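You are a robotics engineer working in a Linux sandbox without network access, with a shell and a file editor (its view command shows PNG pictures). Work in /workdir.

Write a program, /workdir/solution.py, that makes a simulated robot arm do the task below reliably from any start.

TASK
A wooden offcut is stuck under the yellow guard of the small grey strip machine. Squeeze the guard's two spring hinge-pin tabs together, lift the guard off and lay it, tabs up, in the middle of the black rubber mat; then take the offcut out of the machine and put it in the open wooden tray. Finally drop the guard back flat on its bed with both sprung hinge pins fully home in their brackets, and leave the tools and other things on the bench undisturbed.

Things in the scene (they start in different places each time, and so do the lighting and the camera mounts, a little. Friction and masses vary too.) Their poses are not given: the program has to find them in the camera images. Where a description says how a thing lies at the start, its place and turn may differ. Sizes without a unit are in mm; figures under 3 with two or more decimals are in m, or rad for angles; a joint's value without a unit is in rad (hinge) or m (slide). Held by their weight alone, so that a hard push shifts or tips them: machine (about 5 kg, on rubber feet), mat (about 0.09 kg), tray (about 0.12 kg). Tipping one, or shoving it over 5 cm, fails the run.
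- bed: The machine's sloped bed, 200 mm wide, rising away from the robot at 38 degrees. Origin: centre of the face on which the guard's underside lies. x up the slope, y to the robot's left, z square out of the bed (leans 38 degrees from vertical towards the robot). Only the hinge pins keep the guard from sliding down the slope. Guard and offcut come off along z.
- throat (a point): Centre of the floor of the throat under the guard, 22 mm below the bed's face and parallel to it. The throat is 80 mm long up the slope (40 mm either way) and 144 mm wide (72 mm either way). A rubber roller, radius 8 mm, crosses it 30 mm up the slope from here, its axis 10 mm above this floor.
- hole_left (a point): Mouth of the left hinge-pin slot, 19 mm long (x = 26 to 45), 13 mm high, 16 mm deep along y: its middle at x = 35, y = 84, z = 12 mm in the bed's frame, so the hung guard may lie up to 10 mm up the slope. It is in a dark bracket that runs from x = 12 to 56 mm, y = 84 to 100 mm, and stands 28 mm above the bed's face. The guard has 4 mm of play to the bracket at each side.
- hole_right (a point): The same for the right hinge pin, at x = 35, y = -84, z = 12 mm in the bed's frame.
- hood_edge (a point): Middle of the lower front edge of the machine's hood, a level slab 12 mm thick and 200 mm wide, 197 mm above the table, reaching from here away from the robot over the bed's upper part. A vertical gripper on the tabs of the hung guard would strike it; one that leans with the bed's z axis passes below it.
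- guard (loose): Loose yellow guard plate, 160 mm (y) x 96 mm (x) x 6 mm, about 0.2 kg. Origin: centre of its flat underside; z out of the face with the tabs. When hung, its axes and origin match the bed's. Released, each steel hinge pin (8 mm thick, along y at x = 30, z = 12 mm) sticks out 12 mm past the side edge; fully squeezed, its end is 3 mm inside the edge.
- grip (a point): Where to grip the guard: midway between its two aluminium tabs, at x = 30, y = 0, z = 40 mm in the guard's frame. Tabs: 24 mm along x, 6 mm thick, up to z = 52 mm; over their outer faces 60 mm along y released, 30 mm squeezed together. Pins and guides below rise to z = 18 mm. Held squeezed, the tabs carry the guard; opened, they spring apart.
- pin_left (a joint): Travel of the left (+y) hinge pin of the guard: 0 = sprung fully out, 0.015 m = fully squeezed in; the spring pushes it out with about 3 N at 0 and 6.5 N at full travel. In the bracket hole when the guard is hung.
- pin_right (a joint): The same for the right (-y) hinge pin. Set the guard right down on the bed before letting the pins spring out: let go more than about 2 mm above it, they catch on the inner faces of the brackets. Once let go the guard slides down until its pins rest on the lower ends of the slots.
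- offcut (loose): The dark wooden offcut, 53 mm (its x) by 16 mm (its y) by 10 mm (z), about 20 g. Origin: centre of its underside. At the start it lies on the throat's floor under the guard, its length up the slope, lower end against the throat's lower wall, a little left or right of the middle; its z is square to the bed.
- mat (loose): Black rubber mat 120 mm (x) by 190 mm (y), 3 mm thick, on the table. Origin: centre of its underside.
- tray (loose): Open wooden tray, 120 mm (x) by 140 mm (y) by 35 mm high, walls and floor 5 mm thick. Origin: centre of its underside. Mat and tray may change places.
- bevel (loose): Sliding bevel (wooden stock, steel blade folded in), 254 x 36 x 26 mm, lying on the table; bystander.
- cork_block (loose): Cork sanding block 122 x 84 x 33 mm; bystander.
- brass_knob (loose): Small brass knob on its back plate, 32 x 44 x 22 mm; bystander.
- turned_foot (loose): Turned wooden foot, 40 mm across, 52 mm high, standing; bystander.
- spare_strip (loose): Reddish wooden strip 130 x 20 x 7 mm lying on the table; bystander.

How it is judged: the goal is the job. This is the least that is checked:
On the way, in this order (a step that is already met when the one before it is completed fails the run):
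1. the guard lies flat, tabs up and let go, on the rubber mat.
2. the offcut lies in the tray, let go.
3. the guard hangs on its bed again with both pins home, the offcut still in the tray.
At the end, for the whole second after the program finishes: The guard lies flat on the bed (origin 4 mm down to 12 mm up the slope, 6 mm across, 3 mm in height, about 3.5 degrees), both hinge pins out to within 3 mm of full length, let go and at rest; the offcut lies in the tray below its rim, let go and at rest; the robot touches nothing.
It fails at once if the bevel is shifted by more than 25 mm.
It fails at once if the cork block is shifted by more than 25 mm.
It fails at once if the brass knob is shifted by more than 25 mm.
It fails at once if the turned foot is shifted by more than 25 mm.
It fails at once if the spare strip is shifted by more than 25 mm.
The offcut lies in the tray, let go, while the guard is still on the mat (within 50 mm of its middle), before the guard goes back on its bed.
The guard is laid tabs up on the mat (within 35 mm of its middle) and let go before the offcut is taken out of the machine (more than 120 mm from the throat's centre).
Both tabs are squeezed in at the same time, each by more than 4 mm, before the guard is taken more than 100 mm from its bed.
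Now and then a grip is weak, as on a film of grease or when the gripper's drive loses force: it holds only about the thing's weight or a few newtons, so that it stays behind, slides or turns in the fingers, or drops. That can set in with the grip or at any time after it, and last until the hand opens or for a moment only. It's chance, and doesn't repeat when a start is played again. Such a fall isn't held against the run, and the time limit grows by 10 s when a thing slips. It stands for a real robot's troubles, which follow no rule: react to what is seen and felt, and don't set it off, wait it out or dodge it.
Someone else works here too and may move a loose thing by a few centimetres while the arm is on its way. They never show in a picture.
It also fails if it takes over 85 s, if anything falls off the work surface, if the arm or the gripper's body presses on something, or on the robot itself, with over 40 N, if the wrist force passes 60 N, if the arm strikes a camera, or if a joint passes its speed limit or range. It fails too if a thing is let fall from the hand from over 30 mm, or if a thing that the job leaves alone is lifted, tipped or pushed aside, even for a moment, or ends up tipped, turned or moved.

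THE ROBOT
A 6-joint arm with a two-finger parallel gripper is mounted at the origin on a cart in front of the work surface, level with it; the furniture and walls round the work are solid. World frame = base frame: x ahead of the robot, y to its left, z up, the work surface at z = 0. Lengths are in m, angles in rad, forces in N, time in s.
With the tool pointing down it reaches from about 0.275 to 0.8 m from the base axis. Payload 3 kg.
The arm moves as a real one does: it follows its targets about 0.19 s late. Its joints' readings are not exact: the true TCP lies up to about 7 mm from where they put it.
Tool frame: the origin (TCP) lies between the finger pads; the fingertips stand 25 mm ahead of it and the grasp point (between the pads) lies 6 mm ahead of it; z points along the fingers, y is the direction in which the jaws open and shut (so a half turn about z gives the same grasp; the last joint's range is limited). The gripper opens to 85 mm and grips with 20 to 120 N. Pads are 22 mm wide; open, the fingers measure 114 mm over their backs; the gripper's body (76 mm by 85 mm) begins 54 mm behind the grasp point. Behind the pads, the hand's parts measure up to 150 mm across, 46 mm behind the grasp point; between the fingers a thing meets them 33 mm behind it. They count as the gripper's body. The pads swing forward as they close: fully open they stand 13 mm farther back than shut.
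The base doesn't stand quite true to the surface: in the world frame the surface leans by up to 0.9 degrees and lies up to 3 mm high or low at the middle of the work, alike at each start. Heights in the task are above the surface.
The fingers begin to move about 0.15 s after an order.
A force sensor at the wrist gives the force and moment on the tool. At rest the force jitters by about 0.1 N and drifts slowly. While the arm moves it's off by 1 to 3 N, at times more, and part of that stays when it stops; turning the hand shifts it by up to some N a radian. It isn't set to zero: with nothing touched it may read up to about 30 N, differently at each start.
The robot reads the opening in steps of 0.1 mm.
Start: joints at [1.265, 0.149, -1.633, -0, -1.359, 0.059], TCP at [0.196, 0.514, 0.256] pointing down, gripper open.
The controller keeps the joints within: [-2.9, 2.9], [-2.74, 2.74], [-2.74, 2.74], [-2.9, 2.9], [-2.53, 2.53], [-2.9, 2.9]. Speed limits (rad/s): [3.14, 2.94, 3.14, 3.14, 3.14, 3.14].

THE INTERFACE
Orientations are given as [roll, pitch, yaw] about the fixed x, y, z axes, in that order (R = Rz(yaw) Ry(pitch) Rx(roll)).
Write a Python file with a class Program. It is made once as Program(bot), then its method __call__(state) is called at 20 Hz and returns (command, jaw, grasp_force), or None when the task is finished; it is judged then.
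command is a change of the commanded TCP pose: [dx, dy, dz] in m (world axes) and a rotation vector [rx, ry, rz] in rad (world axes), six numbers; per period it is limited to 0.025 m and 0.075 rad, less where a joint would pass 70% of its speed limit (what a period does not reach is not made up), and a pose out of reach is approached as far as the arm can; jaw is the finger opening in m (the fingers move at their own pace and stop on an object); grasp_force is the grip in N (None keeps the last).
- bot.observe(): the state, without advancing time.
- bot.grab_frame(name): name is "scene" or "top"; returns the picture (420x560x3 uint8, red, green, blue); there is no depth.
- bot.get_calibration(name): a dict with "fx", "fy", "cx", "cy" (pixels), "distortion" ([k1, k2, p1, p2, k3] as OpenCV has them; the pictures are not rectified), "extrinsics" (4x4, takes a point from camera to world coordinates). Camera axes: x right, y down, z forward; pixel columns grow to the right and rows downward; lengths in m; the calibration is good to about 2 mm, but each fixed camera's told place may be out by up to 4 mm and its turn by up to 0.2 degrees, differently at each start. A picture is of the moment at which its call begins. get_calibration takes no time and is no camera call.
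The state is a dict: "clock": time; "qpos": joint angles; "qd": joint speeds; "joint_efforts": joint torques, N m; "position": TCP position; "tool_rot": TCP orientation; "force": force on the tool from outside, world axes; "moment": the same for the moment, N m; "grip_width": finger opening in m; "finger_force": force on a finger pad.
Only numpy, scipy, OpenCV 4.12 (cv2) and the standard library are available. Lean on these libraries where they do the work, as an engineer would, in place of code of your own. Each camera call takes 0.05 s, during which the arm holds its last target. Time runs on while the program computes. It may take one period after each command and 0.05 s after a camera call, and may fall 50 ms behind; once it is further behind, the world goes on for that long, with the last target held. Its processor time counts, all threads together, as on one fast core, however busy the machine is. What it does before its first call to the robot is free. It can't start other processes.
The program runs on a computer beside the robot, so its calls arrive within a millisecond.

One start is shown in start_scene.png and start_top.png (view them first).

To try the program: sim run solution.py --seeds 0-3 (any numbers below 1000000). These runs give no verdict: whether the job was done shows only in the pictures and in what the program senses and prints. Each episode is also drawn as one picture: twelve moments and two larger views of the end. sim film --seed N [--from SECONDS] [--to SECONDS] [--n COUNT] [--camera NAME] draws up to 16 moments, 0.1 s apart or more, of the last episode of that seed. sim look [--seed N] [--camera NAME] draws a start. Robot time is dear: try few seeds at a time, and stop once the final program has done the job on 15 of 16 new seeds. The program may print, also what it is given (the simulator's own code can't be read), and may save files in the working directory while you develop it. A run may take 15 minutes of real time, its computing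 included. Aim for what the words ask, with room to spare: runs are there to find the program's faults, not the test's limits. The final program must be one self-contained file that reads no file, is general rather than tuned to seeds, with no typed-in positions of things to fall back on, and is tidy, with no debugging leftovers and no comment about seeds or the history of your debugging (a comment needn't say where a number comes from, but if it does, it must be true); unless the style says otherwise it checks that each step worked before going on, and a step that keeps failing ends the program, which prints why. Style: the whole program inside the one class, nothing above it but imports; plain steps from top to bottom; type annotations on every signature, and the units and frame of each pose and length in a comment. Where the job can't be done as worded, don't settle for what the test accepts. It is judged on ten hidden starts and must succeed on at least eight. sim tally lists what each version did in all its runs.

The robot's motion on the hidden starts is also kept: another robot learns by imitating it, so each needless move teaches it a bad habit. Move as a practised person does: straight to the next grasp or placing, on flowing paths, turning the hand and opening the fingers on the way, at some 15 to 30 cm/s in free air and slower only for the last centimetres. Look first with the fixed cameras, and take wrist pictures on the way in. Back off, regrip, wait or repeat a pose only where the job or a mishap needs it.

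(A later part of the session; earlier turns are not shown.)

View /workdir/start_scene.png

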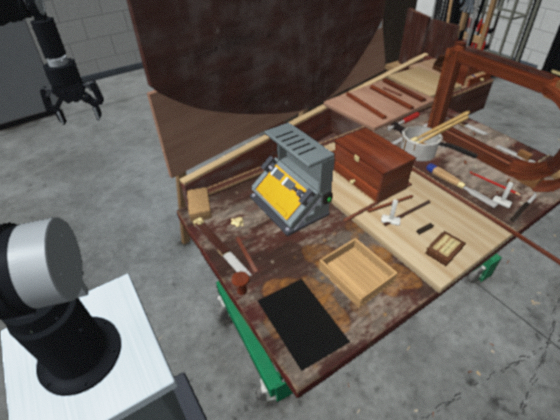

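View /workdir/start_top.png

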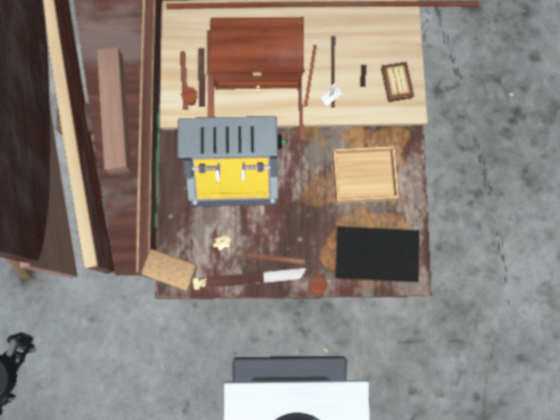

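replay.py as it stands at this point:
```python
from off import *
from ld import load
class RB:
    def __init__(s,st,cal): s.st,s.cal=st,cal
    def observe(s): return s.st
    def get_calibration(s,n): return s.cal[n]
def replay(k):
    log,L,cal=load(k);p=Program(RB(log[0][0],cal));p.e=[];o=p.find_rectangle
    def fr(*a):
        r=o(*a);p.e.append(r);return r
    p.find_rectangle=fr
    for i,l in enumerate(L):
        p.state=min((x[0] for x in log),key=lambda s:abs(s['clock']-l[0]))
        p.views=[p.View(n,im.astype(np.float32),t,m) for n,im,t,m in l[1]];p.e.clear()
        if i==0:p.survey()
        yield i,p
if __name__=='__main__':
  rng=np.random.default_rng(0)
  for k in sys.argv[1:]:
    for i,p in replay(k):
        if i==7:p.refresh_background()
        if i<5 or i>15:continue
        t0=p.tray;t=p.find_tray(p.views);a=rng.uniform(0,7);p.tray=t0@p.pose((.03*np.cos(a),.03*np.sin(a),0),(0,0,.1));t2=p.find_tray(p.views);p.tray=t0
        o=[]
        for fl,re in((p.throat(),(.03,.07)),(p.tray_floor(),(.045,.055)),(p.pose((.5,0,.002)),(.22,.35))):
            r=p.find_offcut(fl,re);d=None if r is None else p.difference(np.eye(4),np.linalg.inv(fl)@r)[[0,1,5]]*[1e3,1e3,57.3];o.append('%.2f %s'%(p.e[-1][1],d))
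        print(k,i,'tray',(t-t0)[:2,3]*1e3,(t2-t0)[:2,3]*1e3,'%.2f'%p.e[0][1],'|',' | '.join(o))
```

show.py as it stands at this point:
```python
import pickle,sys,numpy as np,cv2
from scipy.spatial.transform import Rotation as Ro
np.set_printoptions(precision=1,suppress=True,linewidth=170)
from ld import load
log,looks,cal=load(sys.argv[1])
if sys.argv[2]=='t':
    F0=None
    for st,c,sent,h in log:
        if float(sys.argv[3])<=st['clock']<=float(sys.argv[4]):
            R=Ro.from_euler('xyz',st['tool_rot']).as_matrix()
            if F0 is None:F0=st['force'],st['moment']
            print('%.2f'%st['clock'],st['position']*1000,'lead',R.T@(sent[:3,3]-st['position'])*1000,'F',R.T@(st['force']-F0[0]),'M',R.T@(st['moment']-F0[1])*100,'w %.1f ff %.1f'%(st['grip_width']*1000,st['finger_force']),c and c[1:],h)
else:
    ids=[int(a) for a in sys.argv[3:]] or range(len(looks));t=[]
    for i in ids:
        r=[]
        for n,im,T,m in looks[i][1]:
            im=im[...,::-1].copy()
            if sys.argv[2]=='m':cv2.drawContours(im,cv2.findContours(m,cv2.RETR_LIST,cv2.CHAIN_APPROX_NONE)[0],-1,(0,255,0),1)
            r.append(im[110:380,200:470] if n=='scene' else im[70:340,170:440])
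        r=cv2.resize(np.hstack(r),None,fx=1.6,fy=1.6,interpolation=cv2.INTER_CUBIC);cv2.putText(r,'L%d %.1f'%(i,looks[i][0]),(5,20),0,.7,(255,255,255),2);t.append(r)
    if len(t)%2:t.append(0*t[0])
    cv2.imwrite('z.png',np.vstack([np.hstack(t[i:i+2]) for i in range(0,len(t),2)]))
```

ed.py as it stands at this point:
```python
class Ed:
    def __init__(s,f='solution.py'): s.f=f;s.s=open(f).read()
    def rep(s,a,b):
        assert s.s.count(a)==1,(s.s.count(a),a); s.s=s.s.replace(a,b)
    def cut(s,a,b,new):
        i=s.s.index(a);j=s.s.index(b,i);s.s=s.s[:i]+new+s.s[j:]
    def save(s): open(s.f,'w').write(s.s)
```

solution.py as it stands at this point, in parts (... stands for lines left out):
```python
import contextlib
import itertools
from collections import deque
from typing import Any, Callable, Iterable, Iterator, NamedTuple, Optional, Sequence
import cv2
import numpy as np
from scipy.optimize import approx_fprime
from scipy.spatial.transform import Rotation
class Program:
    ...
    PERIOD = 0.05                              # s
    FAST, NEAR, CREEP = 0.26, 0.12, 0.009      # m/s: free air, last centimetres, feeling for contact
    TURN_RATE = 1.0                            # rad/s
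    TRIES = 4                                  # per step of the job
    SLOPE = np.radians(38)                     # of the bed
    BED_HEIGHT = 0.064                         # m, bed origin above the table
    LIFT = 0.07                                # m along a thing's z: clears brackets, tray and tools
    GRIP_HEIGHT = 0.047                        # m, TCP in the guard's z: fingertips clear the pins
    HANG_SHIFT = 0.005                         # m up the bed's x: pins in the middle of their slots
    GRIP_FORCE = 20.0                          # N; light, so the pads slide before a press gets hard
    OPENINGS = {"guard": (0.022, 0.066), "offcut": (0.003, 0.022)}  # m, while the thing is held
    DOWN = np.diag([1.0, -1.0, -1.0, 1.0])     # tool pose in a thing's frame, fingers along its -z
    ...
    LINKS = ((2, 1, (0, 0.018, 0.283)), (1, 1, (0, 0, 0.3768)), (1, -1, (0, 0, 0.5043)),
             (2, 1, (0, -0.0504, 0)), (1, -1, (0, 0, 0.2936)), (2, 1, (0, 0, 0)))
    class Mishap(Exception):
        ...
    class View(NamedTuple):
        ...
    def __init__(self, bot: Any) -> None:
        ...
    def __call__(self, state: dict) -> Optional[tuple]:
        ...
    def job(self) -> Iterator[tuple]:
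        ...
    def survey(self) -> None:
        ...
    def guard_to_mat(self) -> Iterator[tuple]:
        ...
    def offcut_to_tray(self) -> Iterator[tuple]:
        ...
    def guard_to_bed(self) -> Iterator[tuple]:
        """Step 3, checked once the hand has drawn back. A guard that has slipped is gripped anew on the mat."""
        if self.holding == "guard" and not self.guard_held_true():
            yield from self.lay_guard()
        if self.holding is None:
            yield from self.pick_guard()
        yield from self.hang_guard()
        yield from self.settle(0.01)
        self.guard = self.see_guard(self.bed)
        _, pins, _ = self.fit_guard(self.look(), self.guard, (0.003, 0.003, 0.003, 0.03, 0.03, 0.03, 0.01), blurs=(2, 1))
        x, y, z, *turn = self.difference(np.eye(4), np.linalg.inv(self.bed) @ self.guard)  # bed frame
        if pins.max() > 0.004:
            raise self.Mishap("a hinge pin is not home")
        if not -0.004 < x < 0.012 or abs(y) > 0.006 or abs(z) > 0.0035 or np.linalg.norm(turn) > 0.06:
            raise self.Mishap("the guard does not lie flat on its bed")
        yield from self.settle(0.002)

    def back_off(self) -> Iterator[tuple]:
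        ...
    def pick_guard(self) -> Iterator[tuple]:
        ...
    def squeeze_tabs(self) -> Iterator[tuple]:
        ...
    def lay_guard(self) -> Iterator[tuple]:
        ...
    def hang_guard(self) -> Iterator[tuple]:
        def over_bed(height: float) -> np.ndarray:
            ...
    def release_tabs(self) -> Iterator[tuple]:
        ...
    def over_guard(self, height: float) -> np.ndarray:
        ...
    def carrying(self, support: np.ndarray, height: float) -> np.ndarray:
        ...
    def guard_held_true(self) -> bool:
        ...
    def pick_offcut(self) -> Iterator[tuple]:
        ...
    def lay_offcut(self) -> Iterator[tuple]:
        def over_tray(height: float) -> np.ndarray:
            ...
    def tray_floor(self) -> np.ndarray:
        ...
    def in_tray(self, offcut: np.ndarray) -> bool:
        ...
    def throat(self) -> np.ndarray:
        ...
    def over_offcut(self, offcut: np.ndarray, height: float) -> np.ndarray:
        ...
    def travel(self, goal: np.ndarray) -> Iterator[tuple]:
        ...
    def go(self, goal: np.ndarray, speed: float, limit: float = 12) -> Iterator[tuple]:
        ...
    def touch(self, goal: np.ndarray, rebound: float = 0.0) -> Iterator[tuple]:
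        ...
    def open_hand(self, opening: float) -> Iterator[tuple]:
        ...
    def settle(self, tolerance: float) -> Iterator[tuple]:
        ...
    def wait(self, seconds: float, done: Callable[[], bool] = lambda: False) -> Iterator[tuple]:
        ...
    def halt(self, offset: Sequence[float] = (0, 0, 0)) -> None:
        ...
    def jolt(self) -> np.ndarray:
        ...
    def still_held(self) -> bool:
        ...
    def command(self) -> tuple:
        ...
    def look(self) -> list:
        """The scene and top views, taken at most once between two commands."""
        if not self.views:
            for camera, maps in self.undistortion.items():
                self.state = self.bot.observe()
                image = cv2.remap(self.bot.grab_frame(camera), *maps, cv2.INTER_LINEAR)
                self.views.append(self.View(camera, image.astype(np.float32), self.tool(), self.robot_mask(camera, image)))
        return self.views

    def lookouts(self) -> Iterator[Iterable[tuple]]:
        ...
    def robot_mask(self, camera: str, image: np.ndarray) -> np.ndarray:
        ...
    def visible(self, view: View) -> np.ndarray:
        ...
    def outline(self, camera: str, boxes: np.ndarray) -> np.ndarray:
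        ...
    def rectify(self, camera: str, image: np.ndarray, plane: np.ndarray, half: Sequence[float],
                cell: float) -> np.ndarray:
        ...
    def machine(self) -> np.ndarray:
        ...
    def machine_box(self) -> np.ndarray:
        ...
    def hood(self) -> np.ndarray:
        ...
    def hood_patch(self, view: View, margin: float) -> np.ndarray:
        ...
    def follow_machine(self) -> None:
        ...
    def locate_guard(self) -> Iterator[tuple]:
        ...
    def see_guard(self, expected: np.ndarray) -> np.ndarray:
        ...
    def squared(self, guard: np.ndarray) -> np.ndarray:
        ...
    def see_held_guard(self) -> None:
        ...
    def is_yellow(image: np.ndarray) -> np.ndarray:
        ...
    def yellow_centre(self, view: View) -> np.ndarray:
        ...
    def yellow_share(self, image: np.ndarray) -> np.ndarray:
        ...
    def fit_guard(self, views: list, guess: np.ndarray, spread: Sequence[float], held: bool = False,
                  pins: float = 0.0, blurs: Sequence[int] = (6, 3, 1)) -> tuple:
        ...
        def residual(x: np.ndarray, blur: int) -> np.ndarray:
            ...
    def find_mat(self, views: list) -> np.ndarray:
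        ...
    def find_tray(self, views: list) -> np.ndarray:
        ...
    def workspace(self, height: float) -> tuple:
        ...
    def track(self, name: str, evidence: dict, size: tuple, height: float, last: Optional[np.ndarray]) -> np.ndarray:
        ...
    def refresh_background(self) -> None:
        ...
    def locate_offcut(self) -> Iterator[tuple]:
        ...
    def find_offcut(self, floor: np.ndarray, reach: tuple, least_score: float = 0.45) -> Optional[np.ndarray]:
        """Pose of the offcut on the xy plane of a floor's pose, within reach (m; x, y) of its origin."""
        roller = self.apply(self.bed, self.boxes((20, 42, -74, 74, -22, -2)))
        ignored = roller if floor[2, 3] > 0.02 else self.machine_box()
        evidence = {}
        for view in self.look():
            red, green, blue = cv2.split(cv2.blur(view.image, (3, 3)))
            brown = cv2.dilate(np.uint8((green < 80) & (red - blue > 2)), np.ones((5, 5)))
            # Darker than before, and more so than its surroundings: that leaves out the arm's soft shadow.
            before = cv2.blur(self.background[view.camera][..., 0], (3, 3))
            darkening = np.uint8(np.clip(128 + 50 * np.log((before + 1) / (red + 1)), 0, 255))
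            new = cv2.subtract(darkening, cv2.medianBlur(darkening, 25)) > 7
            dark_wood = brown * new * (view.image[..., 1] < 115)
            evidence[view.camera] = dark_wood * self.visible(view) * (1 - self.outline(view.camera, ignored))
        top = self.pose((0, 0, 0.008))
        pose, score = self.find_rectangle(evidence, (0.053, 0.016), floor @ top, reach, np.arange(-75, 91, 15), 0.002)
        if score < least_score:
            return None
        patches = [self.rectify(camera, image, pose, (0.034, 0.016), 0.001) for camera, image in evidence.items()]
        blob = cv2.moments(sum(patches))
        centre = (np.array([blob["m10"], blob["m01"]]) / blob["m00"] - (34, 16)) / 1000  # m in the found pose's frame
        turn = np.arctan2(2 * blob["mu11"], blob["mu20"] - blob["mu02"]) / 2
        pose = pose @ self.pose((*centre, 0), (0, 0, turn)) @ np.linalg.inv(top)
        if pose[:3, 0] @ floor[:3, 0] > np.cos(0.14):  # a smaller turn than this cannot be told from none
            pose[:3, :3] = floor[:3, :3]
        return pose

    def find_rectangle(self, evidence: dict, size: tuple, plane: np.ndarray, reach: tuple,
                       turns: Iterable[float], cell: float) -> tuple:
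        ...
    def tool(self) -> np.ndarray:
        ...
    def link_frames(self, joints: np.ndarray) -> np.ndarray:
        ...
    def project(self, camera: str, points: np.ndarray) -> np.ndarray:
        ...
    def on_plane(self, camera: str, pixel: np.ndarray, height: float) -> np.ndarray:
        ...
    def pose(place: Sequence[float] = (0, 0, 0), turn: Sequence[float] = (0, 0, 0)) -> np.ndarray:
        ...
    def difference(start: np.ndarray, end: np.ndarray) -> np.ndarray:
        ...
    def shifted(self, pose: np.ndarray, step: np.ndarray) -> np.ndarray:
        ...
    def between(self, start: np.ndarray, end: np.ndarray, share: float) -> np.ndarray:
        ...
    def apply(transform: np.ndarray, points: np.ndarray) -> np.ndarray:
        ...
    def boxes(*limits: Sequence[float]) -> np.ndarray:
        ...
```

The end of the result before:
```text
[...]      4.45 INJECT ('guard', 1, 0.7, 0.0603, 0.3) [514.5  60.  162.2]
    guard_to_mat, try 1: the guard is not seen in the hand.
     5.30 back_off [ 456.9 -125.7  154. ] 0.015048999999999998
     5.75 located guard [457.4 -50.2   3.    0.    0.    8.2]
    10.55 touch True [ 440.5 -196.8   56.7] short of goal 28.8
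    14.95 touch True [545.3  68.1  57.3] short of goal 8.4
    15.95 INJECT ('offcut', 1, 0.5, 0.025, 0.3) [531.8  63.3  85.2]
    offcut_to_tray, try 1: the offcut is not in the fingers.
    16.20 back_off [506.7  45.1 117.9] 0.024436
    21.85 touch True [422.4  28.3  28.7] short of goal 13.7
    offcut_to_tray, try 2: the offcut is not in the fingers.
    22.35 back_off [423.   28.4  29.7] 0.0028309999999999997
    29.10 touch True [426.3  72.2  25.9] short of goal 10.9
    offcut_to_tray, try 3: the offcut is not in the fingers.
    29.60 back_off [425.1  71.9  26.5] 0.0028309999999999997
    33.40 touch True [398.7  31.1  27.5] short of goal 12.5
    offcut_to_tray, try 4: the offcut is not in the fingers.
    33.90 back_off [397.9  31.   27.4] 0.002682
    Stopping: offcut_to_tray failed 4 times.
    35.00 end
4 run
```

```bash
cd /workdir; python3 - <<'E'
from replay import *
t=[];L=load(29)[1]
for i,p in replay(29):
    if 13<L[i][0]<13.4:p.refresh_background()
    if L[i][0]>16:
        r=p.find_offcut(*p.workspace(.002));print(i,round(L[i][0],1),fmt(r),p.e[-1][1])
E
python3 show.py 29 t 21.7 22.6 | cut -c1-130; sim film --seed 26 --from 17 --to 34 --n 16 --camera scene
```

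```text
13 16.9 None 0.44551341955741625
14 18.1 [418.6  26.8   2.    0.    0.   83.6] 0.8883462128815828
15 19.9 [433.2  22.9   2.    0.    0.   26.8] 0.47166563335217926
16 23.5 None 0.40964745809865555
17 25.1 [422.7  70.2   2.    0.    0.   79.6] 0.8940541821856831
18 26.8 [423.6  73.3   2.    0.    0.   78.2] 0.4818177334097929
19 30.8 [395.3  28.8   2.    0.    0.   91.7] 0.5466443521005137
20 31.3 [395.3  28.8   2.    0.    0.   91.6] 0.5488958711977359
21 35.0 [440.2  25.3   2.    0.    0.   67.5] 0.6157203851744186
21.70 [422.2  28.3  29.6] lead [-0.1 -0.2  2.7] F [0. 0. 0.] M [0. 0. 0.] w 31.0 ff 0.0 (0.031, 20.0) None
21.75 [422.2  28.3  29.2] lead [-0.1 -0.1  2.7] F [-0.5 -0.  -0. ] M [-0.6  0.   0.7] w 31.0 ff 0.0 (0.031, 20.0) None
21.80 [422.3  28.3  28.8] lead [ 0.  0. -3.] F [ -1.   -2.5 -13.8] M [ 14.4 -14.6   2.2] w 31.0 ff 6.9 (0.031, 20.0) None
21.85 [422.4  28.3  28.7] lead [-0.  -0.1 -3.1] F [ -0.9  -3.5 -23.2] M [ 19.  -19.9   2.6] w 31.0 ff 11.6 (0.031, 20.0) None
21.90 [422.4  28.3  28.7] lead [-0.  -0.1 -3.1] F [ -1.3  -4.  -23.9] M [ 24.3 -21.    2.7] w 31.0 ff 12.0 (0.031, 20.0) None
21.95 [422.4  28.3  28.7] lead [-0.  -0.1 -3.1] F [ -1.3  -4.  -23.9] M [ 23.8 -21.7   2.6] w 31.0 ff 11.9 (0.031, 20.0) None
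22.00 [422.4  28.3  28.7] lead [-0.  -0.1 -3.1] F [ -1.4  -3.9 -24. ] M [ 23.9 -25.4   3.1] w 31.0 ff 12.0 (0.0, 20.0) None
22.05 [422.4  28.3  28.7] lead [-0.  -0.1 -3.1] F [ -1.7  -4.1 -24. ] M [ 23.6 -28.2   3.2] w 31.0 ff 12.0 (0.0, 20.0) None
22.10 [422.4  28.3  28.7] lead [-0.  -0.1 -3.1] F [ -1.7  -3.9 -23.9] M [ 24.4 -28.4   3.8] w 31.0 ff 12.0 (0.0, 20.0) None
22.15 [422.3  28.3  28.7] lead [ 0.  -0.  -3.1] F [ -1.1  -2.6 -23.4] M [ -3.8 -17.3   2.8] w 31.0 ff 11.7 (0.0, 20.0) None
22.20 [422.8  28.3  29.1] lead [-0.1 -0.5 -2.8] F [  2.2   8.5 -35.6] M [-226.7   38.5   -3.8] w 25.2 ff 17.9 (0.0, 20.0) None
22.25 [423.   28.4  29.5] lead [-0.2 -0.7 -2.4] F [  2.1   7.6 -34.5] M [-200.5   38.6   -2.8] w 17.9 ff 17.8 (0.0, 20.0) None
22.30 [423.2  28.4  29.7] lead [-0.2 -0.8 -2.1] F [  2.2   7.4 -35.7] M [-169.3   33.4   -2.7] w 10.4 ff 18.1 (0.0, 20.0) None
22.35 [423.   28.4  29.7] lead [-0. -0. -1.] F [  1.9   5.4 -24.7] M [-119.4   15.2   -2.6] w 2.8 ff 12.9 (0.0, 20.0) None
22.40 [422.8  28.4  29.7] lead [ 0.   0.2 -3. ] F [  1.1   0.6 -25.8] M [-19.9  14.8   1.7] w 0.3 ff 12.9 (0.0, 20.0) None
22.45 [422.8  28.4  29.7] lead [ 0.   0.1 -6. ] F [  1.1   0.6 -25.5] M [-18.3  12.7   1.9] w 0.1 ff 12.6 (0.0, 20.0) None
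22.50 [422.8  28.4  29.7] lead [  0.    0.1 -10. ] F [  1.1   0.7 -25.4] M [-18.4  11.5   2.3] w 0.1 ff 12.6 (0.0, 20.0) None
22.55 [422.8  28.4  29.7] lead [  0.    0.2 -15. ] F [  1.1   0.7 -23.8] M [-18.1  11.5   2.4] w 0.1 ff 11.9 (0.0, 20.0) None
22.60 [422.3  28.3  29.9] lead [  0.1   0.6 -20.7] F [ 0.3 -0.2 -0. ] M [-4.5  1.1  0.1] w 0.0 ff 0.4 (0.0, 20.0) None
picture: /workdir/pics/part_1_26.png
```

```bash
cd /workdir; python3 - <<'E'
from replay import *
t=[];L=load(29)[1]
for i,p in replay(29):
    if i in(13,14,15,16,17,18,19,21):
        r=[]
        for v in p.views:
            x,y=p.project(v.camera,np.array([.42,.04,0])).astype(int);r.append(cv2.resize(np.clip(v.image[y-45:y+45,x-55:x+55,::-1]*1.5,0,255).astype(np.uint8),None,fx=4,fy=4,interpolation=cv2.INTER_CUBIC))
        r=np.hstack(r);cv2.putText(r,str(i),(5,25),0,.8,(255,255,255),2);t.append(r)
cv2.imwrite('z.png',np.vstack([np.hstack(t[i:i+2]) for i in range(0,8,2)]))
E
```

View /workdir/z.png

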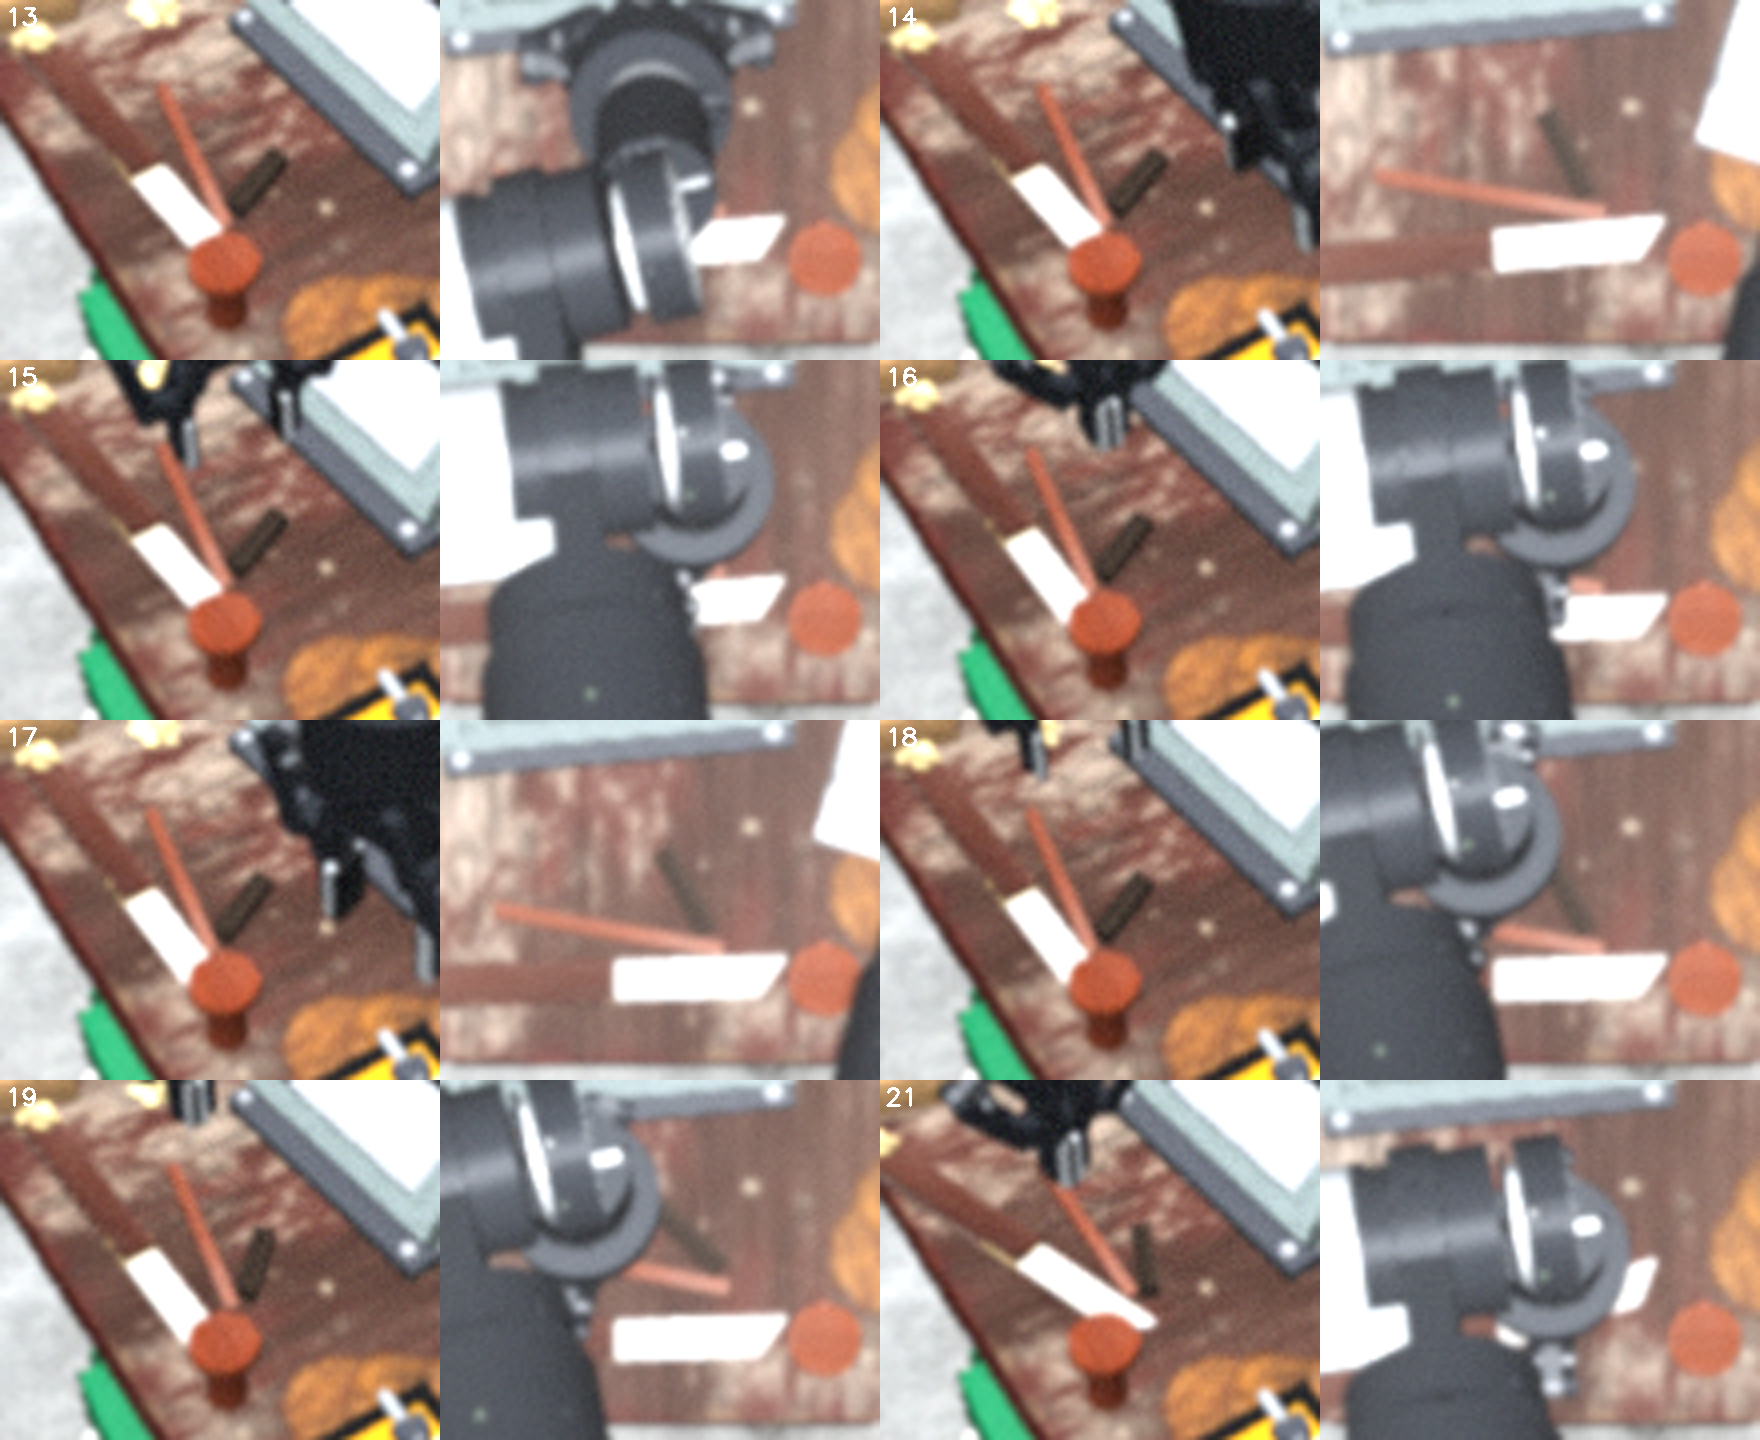

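```bash
cd /workdir; python3 - <<'E'
from ed import Ed
e=Ed()
e.rep("""            brown = cv2.dilate(np.uint8((green < 80) & (red - blue > 2)), np.ones((5, 5)))
""","""            brown = (green < 80) & (red - blue > 2) & (red - 2 * green + blue < 7)  # the bench is redder
            brown = cv2.dilate(cv2.medianBlur(np.uint8(brown), 3), np.ones((5, 5)))
""")
e.save()
E
python3 - <<'E'
from replay import *
for k,t0,t1,t2 in((29,13,13.4,16),(12,12.4,12.6,15),(13,13.3,13.6,17),(14,10.2,10.4,14.5)):
  L=load(k)[1];print(k)
  for i,p in replay(k):
    if t0<L[i][0]<t1:p.refresh_background()
    if t2<L[i][0]<t2+(20 if k==29 else 3):
        r=p.find_offcut(*p.workspace(.002),.01);print('  ',i,fmt(r),round(p.e[-1][1],2))
for k in list(range(7,11))+list(range(15,22))+list(range(23,29)):
  o=[]
  for i,p in replay(k):
    if i==6:r=p.find_offcut(p.throat(),(.03,.07));o+=[round(p.e[-1][1],2),None if r is None else (np.linalg.inv(p.throat())@r)[:2,3]*1e3]
    if i==7:p.refresh_background()
    if i==11:p.find_offcut(p.tray_floor(),(.035,.04));o.append(round(p.e[-1][1],2));break
  print(k,*o)
E
```

```text
29
   13 [434.3  22.8   2.    0.    0.   27.3] 0.48
   14 [433.2  24.8   2.    0.    0.   24.7] 0.91
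   15 [434.1  23.2   2.    0.    0.   26.9] 0.52
   16 [423.7  23.2   2.    0.    0.   34.1] 0.42
   17 [422.8  24.8   2.    0.    0.   35.7] 0.87
   18 [424.4  23.4   2.    0.    0.   34. ] 0.45
   19 [432.5  22.8   2.    0.    0.   47. ] 0.55
   20 [431.8  22.2   2.    0.    0.   46.9] 0.56
   21 [440.2  25.3   2.    0.    0.   67.5] 0.62
12
   12 [426.6  -6.    2.    0.    0.    0. ] 0.57
   13 [427.2  -3.9   2.    0.    0.    0. ] 1.07
13
   15 [506.7 -55.1   2.    0.    0.   15.6] 0.78
   16 [507.7 -52.9   2.    0.    0.   16.6] 1.18
   17 [507.  -55.    2.    0.    0.   16.1] 0.73
14
   10 [ 446.7 -103.2    2.     0.     0.     0. ] 0.35
   11 [ 460.  -108.5    2.     0.     0.   -12. ] 1.0
   12 [ 446.6 -103.3    2.     0.     0.     0. ] 0.38
7 0.71 [-0.7 -9.5] 0.56
8 0.77 [-5.4 -2.9] 0.41
9 1.14 [-8.6  5.9] 0.43
10 1.36 [ -2.2 -16.1] 0.54
15 0.94 [-8.3 15.2] 0.7
16 1.21 [-1.9 11.3] 0.58
17 0.67 [ -1.8 -16.4] 0.68
18 1.35 [-1.4 -2.3] 0.73
19 1.27 [-1.5 -2.8] 0.72
20 1.31 [-1.  14.7] 0.65
21 1.38 [-2.   5.6] 0.69
23 1.17 [-2.3 -7.4] 0.63
24 1.4 [-2.8  5.8] 0.58
25 0.85 [-5.6  5.3] 0.76
26 1.35 [-1.   5.6] 0.69
27 1.25 [-1.9 -7.1] 0.59
28 1.26 [ -0.4 -13.1] 0.81
```

```bash
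cd /workdir; python3 - <<'E'
from ed import Ed
e=Ed()
e.rep('''        _, pins, _ = self.fit_guard(self.look(), self.guard, (0.003, 0.003, 0.003, 0.03, 0.03, 0.03, 0.01), blurs=(2, 1))
''','''        pins_free = (0.003, 0.003, 0.003, 0.03, 0.03, 0.03, 0.01)
        _, pins, _ = self.fit_guard(self.look(), self.guard, pins_free, blurs=(2, 1))
''')
e.rep('''                self.views.append(self.View(camera, image.astype(np.float32), self.tool(), self.robot_mask(camera, image)))
''','''                self.views.append(self.View(camera, np.float32(image), self.tool(), self.robot_mask(camera, image)))
''')
e.save()
E
awk 'length>120{print FNR": "length}' solution.py; sed -n 1,460p solution.py
```

```text
import contextlib
import itertools
from collections import deque
from typing import Any, Callable, Iterable, Iterator, NamedTuple, Optional, Sequence

import cv2
import numpy as np
from scipy.optimize import approx_fprime
from scipy.spatial.transform import Rotation


class Program:
    """Lays the machine's guard on the mat, puts the offcut in the tray and hangs the guard again.

    Lengths are in m, angles in rad and forces in N, except that boxes() takes its limits in mm.
    A pose is a 4x4 matrix in the world frame unless its comment names another frame.
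    The bed, guard, mat and offcut frames are those of the task; the tray's is at its rim.
    Whatever takes robot time is a generator that yields one command per period.
    """

    PERIOD = 0.05                              # s
    FAST, NEAR, CREEP = 0.26, 0.12, 0.009      # m/s: free air, last centimetres, feeling for contact
    TURN_RATE = 1.0                            # rad/s
    TRIES = 4                                  # per step of the job
    SLOPE = np.radians(38)                     # of the bed
    BED_HEIGHT = 0.064                         # m, bed origin above the table
    LIFT = 0.07                                # m along a thing's z: clears brackets, tray and tools
    GRIP_HEIGHT = 0.047                        # m, TCP in the guard's z: fingertips clear the pins
    HANG_SHIFT = 0.005                         # m up the bed's x: pins in the middle of their slots
    GRIP_FORCE = 20.0                          # N; light, so the pads slide before a press gets hard
    OPENINGS = {"guard": (0.022, 0.066), "offcut": (0.003, 0.022)}  # m, while the thing is held
    DOWN = np.diag([1.0, -1.0, -1.0, 1.0])     # tool pose in a thing's frame, fingers along its -z
    # Per joint: axis index, sense, and the offset (m, in the turned link's frame) to the next one.
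    LINKS = ((2, 1, (0, 0.018, 0.283)), (1, 1, (0, 0, 0.3768)), (1, -1, (0, 0, 0.5043)),
             (2, 1, (0, -0.0504, 0)), (1, -1, (0, 0, 0.2936)), (2, 1, (0, 0, 0)))

    class Mishap(Exception):
        """A check failed; the message says which."""

    class View(NamedTuple):
        camera: str
        image: np.ndarray   # undistorted, RGB
        tool: np.ndarray    # tool pose when the picture was taken
        robot: np.ndarray   # 1 where the robot may hide the scene

    def __init__(self, bot: Any) -> None:
        cv2.setNumThreads(1)
        self.bot = bot
        self.state = bot.observe()
        self.projection, self.undistortion = {}, {}  # per camera; 3x4, world (m) to pixels
        for camera in ("scene", "top"):
            cal = bot.get_calibration(camera)
            lens = np.array([[cal["fx"], 0, cal["cx"]], [0, cal["fy"], cal["cy"]], [0, 0, 1]])
            self.projection[camera] = lens @ np.linalg.inv(cal["extrinsics"])[:3]
            self.undistortion[camera] = cv2.initUndistortRectifyMap(
                lens, np.asarray(cal["distortion"]), None, lens, (560, 420), cv2.CV_16SC2)

        # The planned tool pose (lead) runs along straight legs; the mean of its trail is sent.
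        self.lead = self.sent = self.tool()
        self.trail = deque([self.lead] * 6, maxlen=6)
        self.sent_joints = np.array(self.state["qpos"])
        self.sent_at = np.inf                # s, clock at the last command
        self.jaw = 0.085                     # m
        self.forces = deque(maxlen=10)       # N, world axes: the latest wrist forces
        self.free_force = np.array(self.state["force"])  # the reading before the last contact

        self.views = []                      # pictures taken since the last command
        self.background, self.tray_colour, self.hood_picture = {}, {}, None  # for later comparison
        self.bed = self.guard = self.mat = self.tray = self.offcut = None  # poses as the cameras see them
        self.guard_in_doubt = False          # a mishap may have moved it
        self.holding = None                  # "guard", "offcut" or None
        self.in_hand = np.eye(4)             # pose of the held guard in the tool frame
        self.side_error = 0.0                # m along the jaws, between the cameras and the arm
        self.script = self.job()

    def __call__(self, state: dict) -> Optional[tuple]:
        self.state = state
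        self.forces.append(np.array(state["force"]))
        return next(self.script, None)

    # ------------------------------------------------------------------ the job

    def job(self) -> Iterator[tuple]:
        try:
            self.survey()
        except self.Mishap as mishap:
            print(f"Stopping: {mishap}.")
            return
        for step in (self.guard_to_mat, self.offcut_to_tray, self.guard_to_bed):
            for attempt in range(1, self.TRIES + 1):
                try:
                    yield from step()
                    break
                except self.Mishap as mishap:
                    print(f"{step.__name__}, try {attempt}: {mishap}.")
                    yield from self.back_off()
            else:
                print(f"Stopping: {step.__name__} failed {self.TRIES} times.")
                return
        print("Done: the offcut is in the tray and the guard hangs with both pins home.")

    def survey(self) -> None:
        """Find the bed (by its hung guard), the mat and the tray; make both cameras agree."""
        views = self.look()
        top = views[1]
        place = self.on_plane(top.camera, self.yellow_centre(top), self.BED_HEIGHT)
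        on_table = (0.1, 0.1, 1e-5, 1e-4, 1e-4, 1, 1e-5)
        self.bed = self.fit_guard([top], self.pose(place, (0, -self.SLOPE, 0)), on_table)[0]
        fits = [self.fit_guard([view], self.bed, on_table, blurs=(2, 1)) for view in views]
        if max(misfit for *_, misfit in fits) > 0.1:
            raise self.Mishap("the guard is not seen hanging on the machine")
        self.bed = self.guard = self.between(fits[0][0], fits[1][0], 0.6)
        for view, (seen, *_) in zip(views, fits):
            self.projection[view.camera] = self.projection[view.camera] @ self.pose((seen - self.bed)[:3, 3])
        self.hood_picture = self.hood_patch(top, 0.0)
        self.mat, self.tray = self.find_mat([top]), self.find_tray([top])
        for view in views:
            self.background[view.camera] = view.image.copy()
            floor = self.rectify(view.camera, view.image, self.tray_floor(), (0.025, 0.025), 0.005)
            self.tray_colour[view.camera] = np.median(floor, axis=(0, 1))

    def guard_to_mat(self) -> Iterator[tuple]:
        """Step 1, checked on the way to the throat, when the arm no longer hides the mat."""
        if self.holding is None:
            yield from self.pick_guard()
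        yield from self.lay_guard()
        self.offcut = self.find_offcut(self.throat(), (0.03, 0.07))
        yield from self.travel(self.over_offcut(self.throat() if self.offcut is None else self.offcut, 0.09))
        self.mat = self.find_mat(self.look())
        self.guard = self.see_guard(self.guard)
        on_mat = self.difference(self.mat, self.guard)
        if np.linalg.norm(on_mat[:2]) > 0.025 or np.linalg.norm(on_mat[3:5]) > 0.17:
            raise self.Mishap("the guard does not lie flat in the middle of the mat")
        self.refresh_background()

    def offcut_to_tray(self) -> Iterator[tuple]:
        """Step 2, checked as the hand leaves the tray."""
        if self.holding is None:
            if self.offcut is None:
                self.offcut = yield from self.locate_offcut()
                if self.in_tray(self.offcut):
                    return
                yield from self.travel(self.over_offcut(self.offcut, 0.09))
            yield from self.pick_offcut()
        yield from self.lay_offcut()
        # The fingers clear the view of the tray's floor just as the hand sets off for the guard.
        way = self.difference(self.lead, self.over_guard(self.LIFT))
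        yield from self.go(self.shifted(self.lead, way * 0.065 / np.linalg.norm(way[:3])), self.FAST)
        if self.find_offcut(self.tray_floor(), (0.035, 0.04), 0.3) is None:
            raise self.Mishap("the offcut is not seen in the tray")

    def guard_to_bed(self) -> Iterator[tuple]:
        """Step 3, checked once the hand has drawn back. A guard that has slipped is gripped anew on the mat."""
        if self.holding == "guard" and not self.guard_held_true():
            yield from self.lay_guard()
        if self.holding is None:
            yield from self.pick_guard()
        yield from self.hang_guard()
        yield from self.settle(0.01)
        self.guard = self.see_guard(self.bed)
        pins_free = (0.003, 0.003, 0.003, 0.03, 0.03, 0.03, 0.01)
        _, pins, _ = self.fit_guard(self.look(), self.guard, pins_free, blurs=(2, 1))
        x, y, z, *turn = self.difference(np.eye(4), np.linalg.inv(self.bed) @ self.guard)  # bed frame
        if pins.max() > 0.004:
            raise self.Mishap("a hinge pin is not home")
        if not -0.004 < x < 0.012 or abs(y) > 0.006 or abs(z) > 0.0035 or np.linalg.norm(turn) > 0.06:
            raise self.Mishap("the guard does not lie flat on its bed")
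        yield from self.settle(0.002)

    def back_off(self) -> Iterator[tuple]:
        """After a mishap: stop, draw back along the fingers if the hand is low, and feel what it holds."""
        held, self.holding, self.guard_in_doubt = self.holding, None, True
        self.halt()
        self.forces.clear()
        rise = np.clip(0.15 - self.lead[2, 3], 0, 0.09) / max(0.5, -self.lead[2, 2])  # m along the fingers
        try:
            yield from self.go(self.lead @ self.pose((0, 0, -rise)), self.NEAR, limit=30)
        except self.Mishap:
            self.halt()
        yield from self.wait(0.35)
        self.holding = held
        if not self.still_held():
            self.holding, self.jaw = None, 0.048

    # ---------------------------------------------------------------- the guard

    def pick_guard(self) -> Iterator[tuple]:
        self.jaw = 0.085
        if self.guard_in_doubt:
            self.guard, self.guard_in_doubt = (yield from self.locate_guard()), False
        yield from self.travel(self.over_guard(self.LIFT))
        yield from self.go(self.over_guard(0.03), 0.15)
        self.follow_machine()
        planned, self.guard = self.guard, self.see_guard(self.guard)
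        if np.linalg.norm((self.guard - planned)[:3, 3]) > 0.006:
            yield from self.go(self.over_guard(0.035), self.NEAR)
        yield from self.go(self.over_guard(0.008), self.NEAR)
        yield from self.go(self.over_guard(0), 0.05)
        yield from self.settle(0.004)
        yield from self.squeeze_tabs()
        self.holding = "guard"
        self.in_hand = np.linalg.inv(self.over_guard(0.002)) @ self.guard
        self.see_held_guard()
        self.side_error = float(np.clip(self.in_hand[1, 3], -0.01, 0.01))
        yield from self.go(self.lead @ self.pose((0, 0, -0.03)), self.NEAR, limit=20)
        yield from self.go(self.lead @ self.pose((0, 0, 0.035 - self.LIFT)), self.FAST)

    def squeeze_tabs(self) -> Iterator[tuple]:
        """Close on the tabs, drawing back as the pads swing forward and giving way sideways."""
        self.free_force = self.forces[-1]
        self.jaw = 0.015
        yield from self.go(self.lead @ self.pose((0, 0, -0.005)), 0.025, limit=np.inf)
        for _ in range(30):
            push = self.lead[:3, 1] @ (self.forces[-1] - self.free_force)
            if abs(push) > 6:
                self.lead = self.lead @ self.pose((0, np.clip(push * 5e-5, -0.0008, 0.0008), 0))
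            elif self.state["grip_width"] < 0.032:
                break
            yield self.command()
        self.forces.clear()
        if not 0.025 < self.state["grip_width"] < 0.032:
            yield from self.open_hand(0.085)
            raise self.Mishap("the tabs were not squeezed together")

    def lay_guard(self) -> Iterator[tuple]:
        yield from self.travel(self.carrying(self.mat, 0.09))
        self.see_held_guard()
        self.mat = self.find_mat(self.look())
        yield from self.go(self.carrying(self.mat, 0.045), 0.15)
        self.see_held_guard()
        planned, self.mat = self.mat, self.find_mat(self.look())
        if self.mat is not planned:
            yield from self.go(self.carrying(self.mat, 0.045), self.NEAR)
        yield from self.go(self.carrying(self.mat, 0.020), self.NEAR)
        yield from self.go(self.carrying(self.mat, 0.005 if self.guard_held_true() else 0.012), 0.06)
        yield from self.touch(self.carrying(self.mat, -0.025))
        self.see_held_guard()
        self.guard = self.tool() @ self.in_hand
        if self.guard[2, 3] > 0.025:
            raise self.Mishap("the guard stopped short of the mat")
        yield from self.release_tabs()

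    def hang_guard(self) -> Iterator[tuple]:
        def over_bed(height: float) -> np.ndarray:
            """Tool pose with the guard at this height (m) along the bed's z."""
            return self.carrying(self.bed @ self.pose((self.HANG_SHIFT, 0, 0)), height)

        yield from self.travel(over_bed(self.LIFT))
        yield from self.go(over_bed(0.048), self.NEAR)
        yield from self.go(over_bed(0.036), 0.04)
        self.follow_machine()
        self.see_held_guard()
        if not self.guard_held_true():
            raise self.Mishap("the guard has slipped in the fingers")
        yield from self.go(over_bed(0.032), 0.04, limit=7)
        yield from self.go(over_bed(0.0035), 0.07, limit=7)
        yield from self.touch(over_bed(-0.008))
        self.see_held_guard()
        self.guard = self.tool() @ self.in_hand
        x, y, z = np.linalg.solve(self.bed, self.guard[:, 3])[:3]  # bed frame
        if not 0 < x < 0.011 or abs(y) > 0.006 or z > 0.005:
            raise self.Mishap("the guard is not seated between the brackets")
        yield from self.release_tabs()

    def release_tabs(self) -> Iterator[tuple]:
        """Ease the grip, press the guard flat with the sliding pads, then let the pins spring out."""
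        self.holding, self.jaw = None, 0.037
        try:
            yield from self.go(self.lead @ self.pose((0, 0, 0.005)), 0.016, limit=20)
        except self.Mishap:
            self.halt()
        yield from self.open_hand(0.08)
        yield from self.go(self.lead @ self.pose((0, 0, -0.03)), 0.15)
        yield from self.go(self.lead @ self.pose((0, 0, -0.06)), self.FAST)

    def over_guard(self, height: float) -> np.ndarray:
        """Tool pose at this height (m, along the guard's z) above the grip on its tabs."""
        return self.guard @ self.pose((0.030, self.side_error, self.GRIP_HEIGHT + height)) @ self.DOWN

    def carrying(self, support: np.ndarray, height: float) -> np.ndarray:
        """Tool pose that holds the guard at this height (m) along the z of a support's pose.

        The hand leans to make up for a guard that has turned in the fingers, but only so far.
        """
        grip = np.linalg.inv(self.in_hand)  # tool pose in the guard's frame
        pitch = self.difference(self.DOWN, grip)[4]
        droop = pitch - np.clip(pitch, -0.45, 0.45)
        return support @ self.shifted(grip, np.array([0, 0, height + 0.078 * np.sin(abs(droop)), 0, -droop, 0]))

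    def guard_held_true(self) -> bool:
        """Are the pins fully in and the guard square enough in the hand to pass under the hood?"""
        x, _, z, *turn = self.difference(self.DOWN, np.linalg.inv(self.in_hand))  # the tool in the guard's frame
        return (self.state["grip_width"] < 0.033 and np.linalg.norm(turn) < 0.11
                and abs(x - 0.030) < 0.011 and z < self.GRIP_HEIGHT + 0.016)

    # --------------------------------------------------------------- the offcut

    def pick_offcut(self) -> Iterator[tuple]:
        offcut, self.offcut = self.offcut, None  # another try has to look for it anew
        self.jaw = 0.048
        yield from self.go(self.over_offcut(offcut, 0.045), 0.15)
        seen = self.find_offcut(offcut, (0.03, 0.055))
        if seen is not None and abs(np.linalg.solve(offcut, seen[:, 3])[1]) > 0.007:
            offcut = seen
            yield from self.go(self.over_offcut(offcut, 0.035), self.NEAR)
        yield from self.go(self.over_offcut(offcut, 0.020), self.NEAR)
        gap = 0.005 if offcut[2, 3] > 0.02 else 0.013  # m; what a fallen offcut lies on is not known
        yield from self.go(self.over_offcut(offcut, gap), 0.05)
        yield from self.go(self.over_offcut(offcut, gap - 0.002), self.CREEP)
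        self.jaw = 0.031  # from here on the closing pads hardly swing forward into the floor
        yield from self.touch(self.over_offcut(offcut, -0.012), rebound=0.003)
        yield from self.wait(0.15)
        self.jaw = 0.0
        yield from self.wait(0.8, lambda: self.state["grip_width"] < 0.017)
        yield from self.wait(0.05)
        if self.state["grip_width"] > 0.017:
            yield from self.open_hand(0.04)
            raise self.Mishap("the fingers closed on something wider than the offcut")
        self.holding = "offcut"
        self.halt()
        self.forces.clear()
        yield from self.go(self.pose(offcut[:3, :3] @ (0.002, 0, 0.025)) @ self.lead, self.NEAR, limit=40)
        yield from self.go(self.pose(offcut[:3, :3] @ (0, 0, 0.055)) @ self.lead, self.FAST, limit=40)

    def lay_offcut(self) -> Iterator[tuple]:
        def over_tray(height: float) -> np.ndarray:
            """Tool pose with the fingertips at this height (m) above the tray's floor."""
            return self.tray_floor() @ self.pose((0, 0, height + 0.025)) @ self.DOWN

        yield from self.travel(over_tray(0.085))
        self.tray = self.find_tray(self.look())
        yield from self.go(over_tray(0.05), 0.15)
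        planned, self.tray = self.tray, self.find_tray(self.look())
        if self.tray is not planned:
            yield from self.go(over_tray(0.05), self.NEAR)
        yield from self.go(over_tray(0.022), self.NEAR)
        yield from self.go(over_tray(0.007), 0.05)
        if (yield from self.touch(over_tray(0.004), rebound=0.004)):
            yield from self.wait(0.25)  # fingers that open on the floor would drag the tray
        yield from self.open_hand(0.036)
        yield from self.go(over_tray(0.105), self.FAST)

    def tray_floor(self) -> np.ndarray:
        """Pose of the middle of the tray's floor."""
        return self.tray @ self.pose((0, 0, -0.030))

    def in_tray(self, offcut: np.ndarray) -> bool:
        place = np.linalg.solve(self.tray_floor(), offcut[:, 3])[:3]  # m from the middle of the tray's floor
        return bool((np.abs(place) < (0.05, 0.06, 0.02)).all())

    def throat(self) -> np.ndarray:
        """Pose of an offcut on the throat's floor, midway across and against the lower wall."""
        return self.bed @ self.pose((-0.0135, 0, -0.022))

    def over_offcut(self, offcut: np.ndarray, height: float) -> np.ndarray:
        """Tool pose with the fingertips at this height (m) along the z of the offcut's pose.

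        On the slope the hand stands a little more upright than the bed's z axis,
        which keeps the wrist away from its singular, stretched-out posture.
        """
        upright = 0.29 * np.cross(offcut[:3, 2], (0, 0, 1))  # rotation vector, world
        tips = self.shifted(offcut @ self.pose((0.002, self.side_error, height)), np.r_[0, 0, 0, upright])
        return tips @ self.DOWN @ self.pose((0, 0, -0.025))

    # ------------------------------------------------------------------- motion

    def travel(self, goal: np.ndarray) -> Iterator[tuple]:
        """Go to a tool pose at full speed, round the machine's front corner if that is in the way."""
        machine = self.machine()
        start, end = (np.linalg.solve(machine, pose[:, 3])[:3] for pose in (self.lead, goal))  # machine frame
        inner, outer = sorted((start, end), key=lambda point: abs(point[1]))
        if abs(inner[1]) < 0.17 < abs(outer[1]) and outer[0] > -0.06:
            corner = np.array([-0.075, np.sign(outer[1]) * 0.21, (start[2] + end[2]) / 2])  # machine frame
            before, after = np.linalg.norm(corner - start), np.linalg.norm(end - corner)
            via = self.between(self.lead, goal, before / (before + after))
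            via[:3, 3] = self.apply(machine, corner)
            yield from self.go(via, self.FAST)
        yield from self.go(goal, self.FAST)

    def go(self, goal: np.ndarray, speed: float, limit: float = 12) -> Iterator[tuple]:
        """Lead straight to a tool pose at speed (m/s); the arm follows and flows into the next leg.

        Raises a mishap on a sudden force above limit (N) or on losing the held thing.
        """
        start, step = self.lead, self.difference(self.lead, goal)
        duration = max(np.linalg.norm(step[:3]) / speed, np.linalg.norm(step[3:]) / self.TURN_RATE)
        for share in np.linspace(0, 1, round(duration / self.PERIOD) + 1)[1:]:
            if not self.still_held():
                raise self.Mishap(f"the {self.holding} is not in the fingers")
            load = self.state["force"] - self.free_force  # small after the jolt of leaving a contact
            if min(np.linalg.norm(self.jolt()), np.linalg.norm(load)) > limit:
                raise self.Mishap("the hand met something on its way")
            self.lead = self.shifted(start, share * step)
            if self.bot.observe()["clock"] - self.sent_at > 1.5 * self.PERIOD:
                self.sent_at = np.inf  # make up a period that was spent on pictures
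                self.trail.append(self.lead)
            else:
                yield self.command()
        self.lead = goal

    def touch(self, goal: np.ndarray, rebound: float = 0.0) -> Iterator[tuple]:
        """Creep towards a tool pose until contact, stop rebound (m) short of it; return whether it touched."""
        way = goal[:3, 3] - self.lead[:3, 3]
        way /= np.linalg.norm(way)
        for command in itertools.chain(self.go(goal, self.CREEP, limit=np.inf), self.settle(0.001)):
            yield command
            if -way @ self.jolt() > 4:
                self.free_force = self.forces[-1] - self.jolt()
                self.halt(-rebound * way)
                yield self.command()
                self.forces.clear()
                return True
        return False

    def open_hand(self, opening: float) -> Iterator[tuple]:
        """Open the jaws to opening (m) and wait until they are nearly there."""
        self.holding, self.jaw = None, opening
        yield from self.wait(1.0, lambda: self.state["grip_width"] > opening - 0.018)
        self.forces.clear()

    def settle(self, tolerance: float) -> Iterator[tuple]:
        """Let the TCP come within tolerance (m) of the lead."""
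        yield from self.wait(0.8, lambda: np.linalg.norm(self.state["position"] - self.lead[:3, 3]) < tolerance)

    def wait(self, seconds: float, done: Callable[[], bool] = lambda: False) -> Iterator[tuple]:
        """Keep the lead where it is until done, for this long at most."""
        for _ in range(round(seconds / self.PERIOD)):
            if done():
                return
            yield self.command()

    def halt(self, offset: Sequence[float] = (0, 0, 0)) -> None:
        """Make the tool's present pose, plus an offset (m, world), the target."""
        self.lead = self.pose(offset) @ self.tool()
        self.trail.extend([self.lead] * self.trail.maxlen)

    def jolt(self) -> np.ndarray:
        """Change of the wrist force over the last third of a second (N, world axes)."""
        if len(self.forces) < 2:
            return np.zeros(3)
        return self.forces[-1] - np.median(list(self.forces)[:-1][:5], axis=0)

    def still_held(self) -> bool:
        narrowest, widest = self.OPENINGS.get(self.holding, (-np.inf, np.inf))
        return narrowest < self.state["grip_width"] < widest

    def command(self) -> tuple:
        """One period's step to the smoothed lead, kept within the tool and joint speed limits."""
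        self.trail.append(self.lead)
        trail = np.array(self.trail)
        target = self.pose(trail[:, :3, 3].mean(axis=0), Rotation.from_matrix(trail[:, :3, :3]).mean().as_rotvec())
        step = self.difference(self.sent, target)
        frames = self.link_frames(self.sent_joints)
        axes = np.array([sense * frame[:3, axis] for frame, (axis, sense, _) in zip(frames, self.LINKS)])
        pivots = np.vstack([np.zeros(3), frames[:-1, :3, 3]])
        to_joints = np.linalg.pinv(np.hstack([np.cross(axes, frames[-1, :3, 3] - pivots), axes]).T)
        step /= max(1, np.linalg.norm(step[:3]) / 0.024, np.linalg.norm(step[3:]) / 0.072,
                    np.abs(to_joints @ step).max() / 0.09)
        self.sent = self.shifted(self.sent, step)
        self.sent_joints += to_joints @ self.difference(frames[-1] @ self.pose(turn=(0, 0, np.pi)), self.sent)
```

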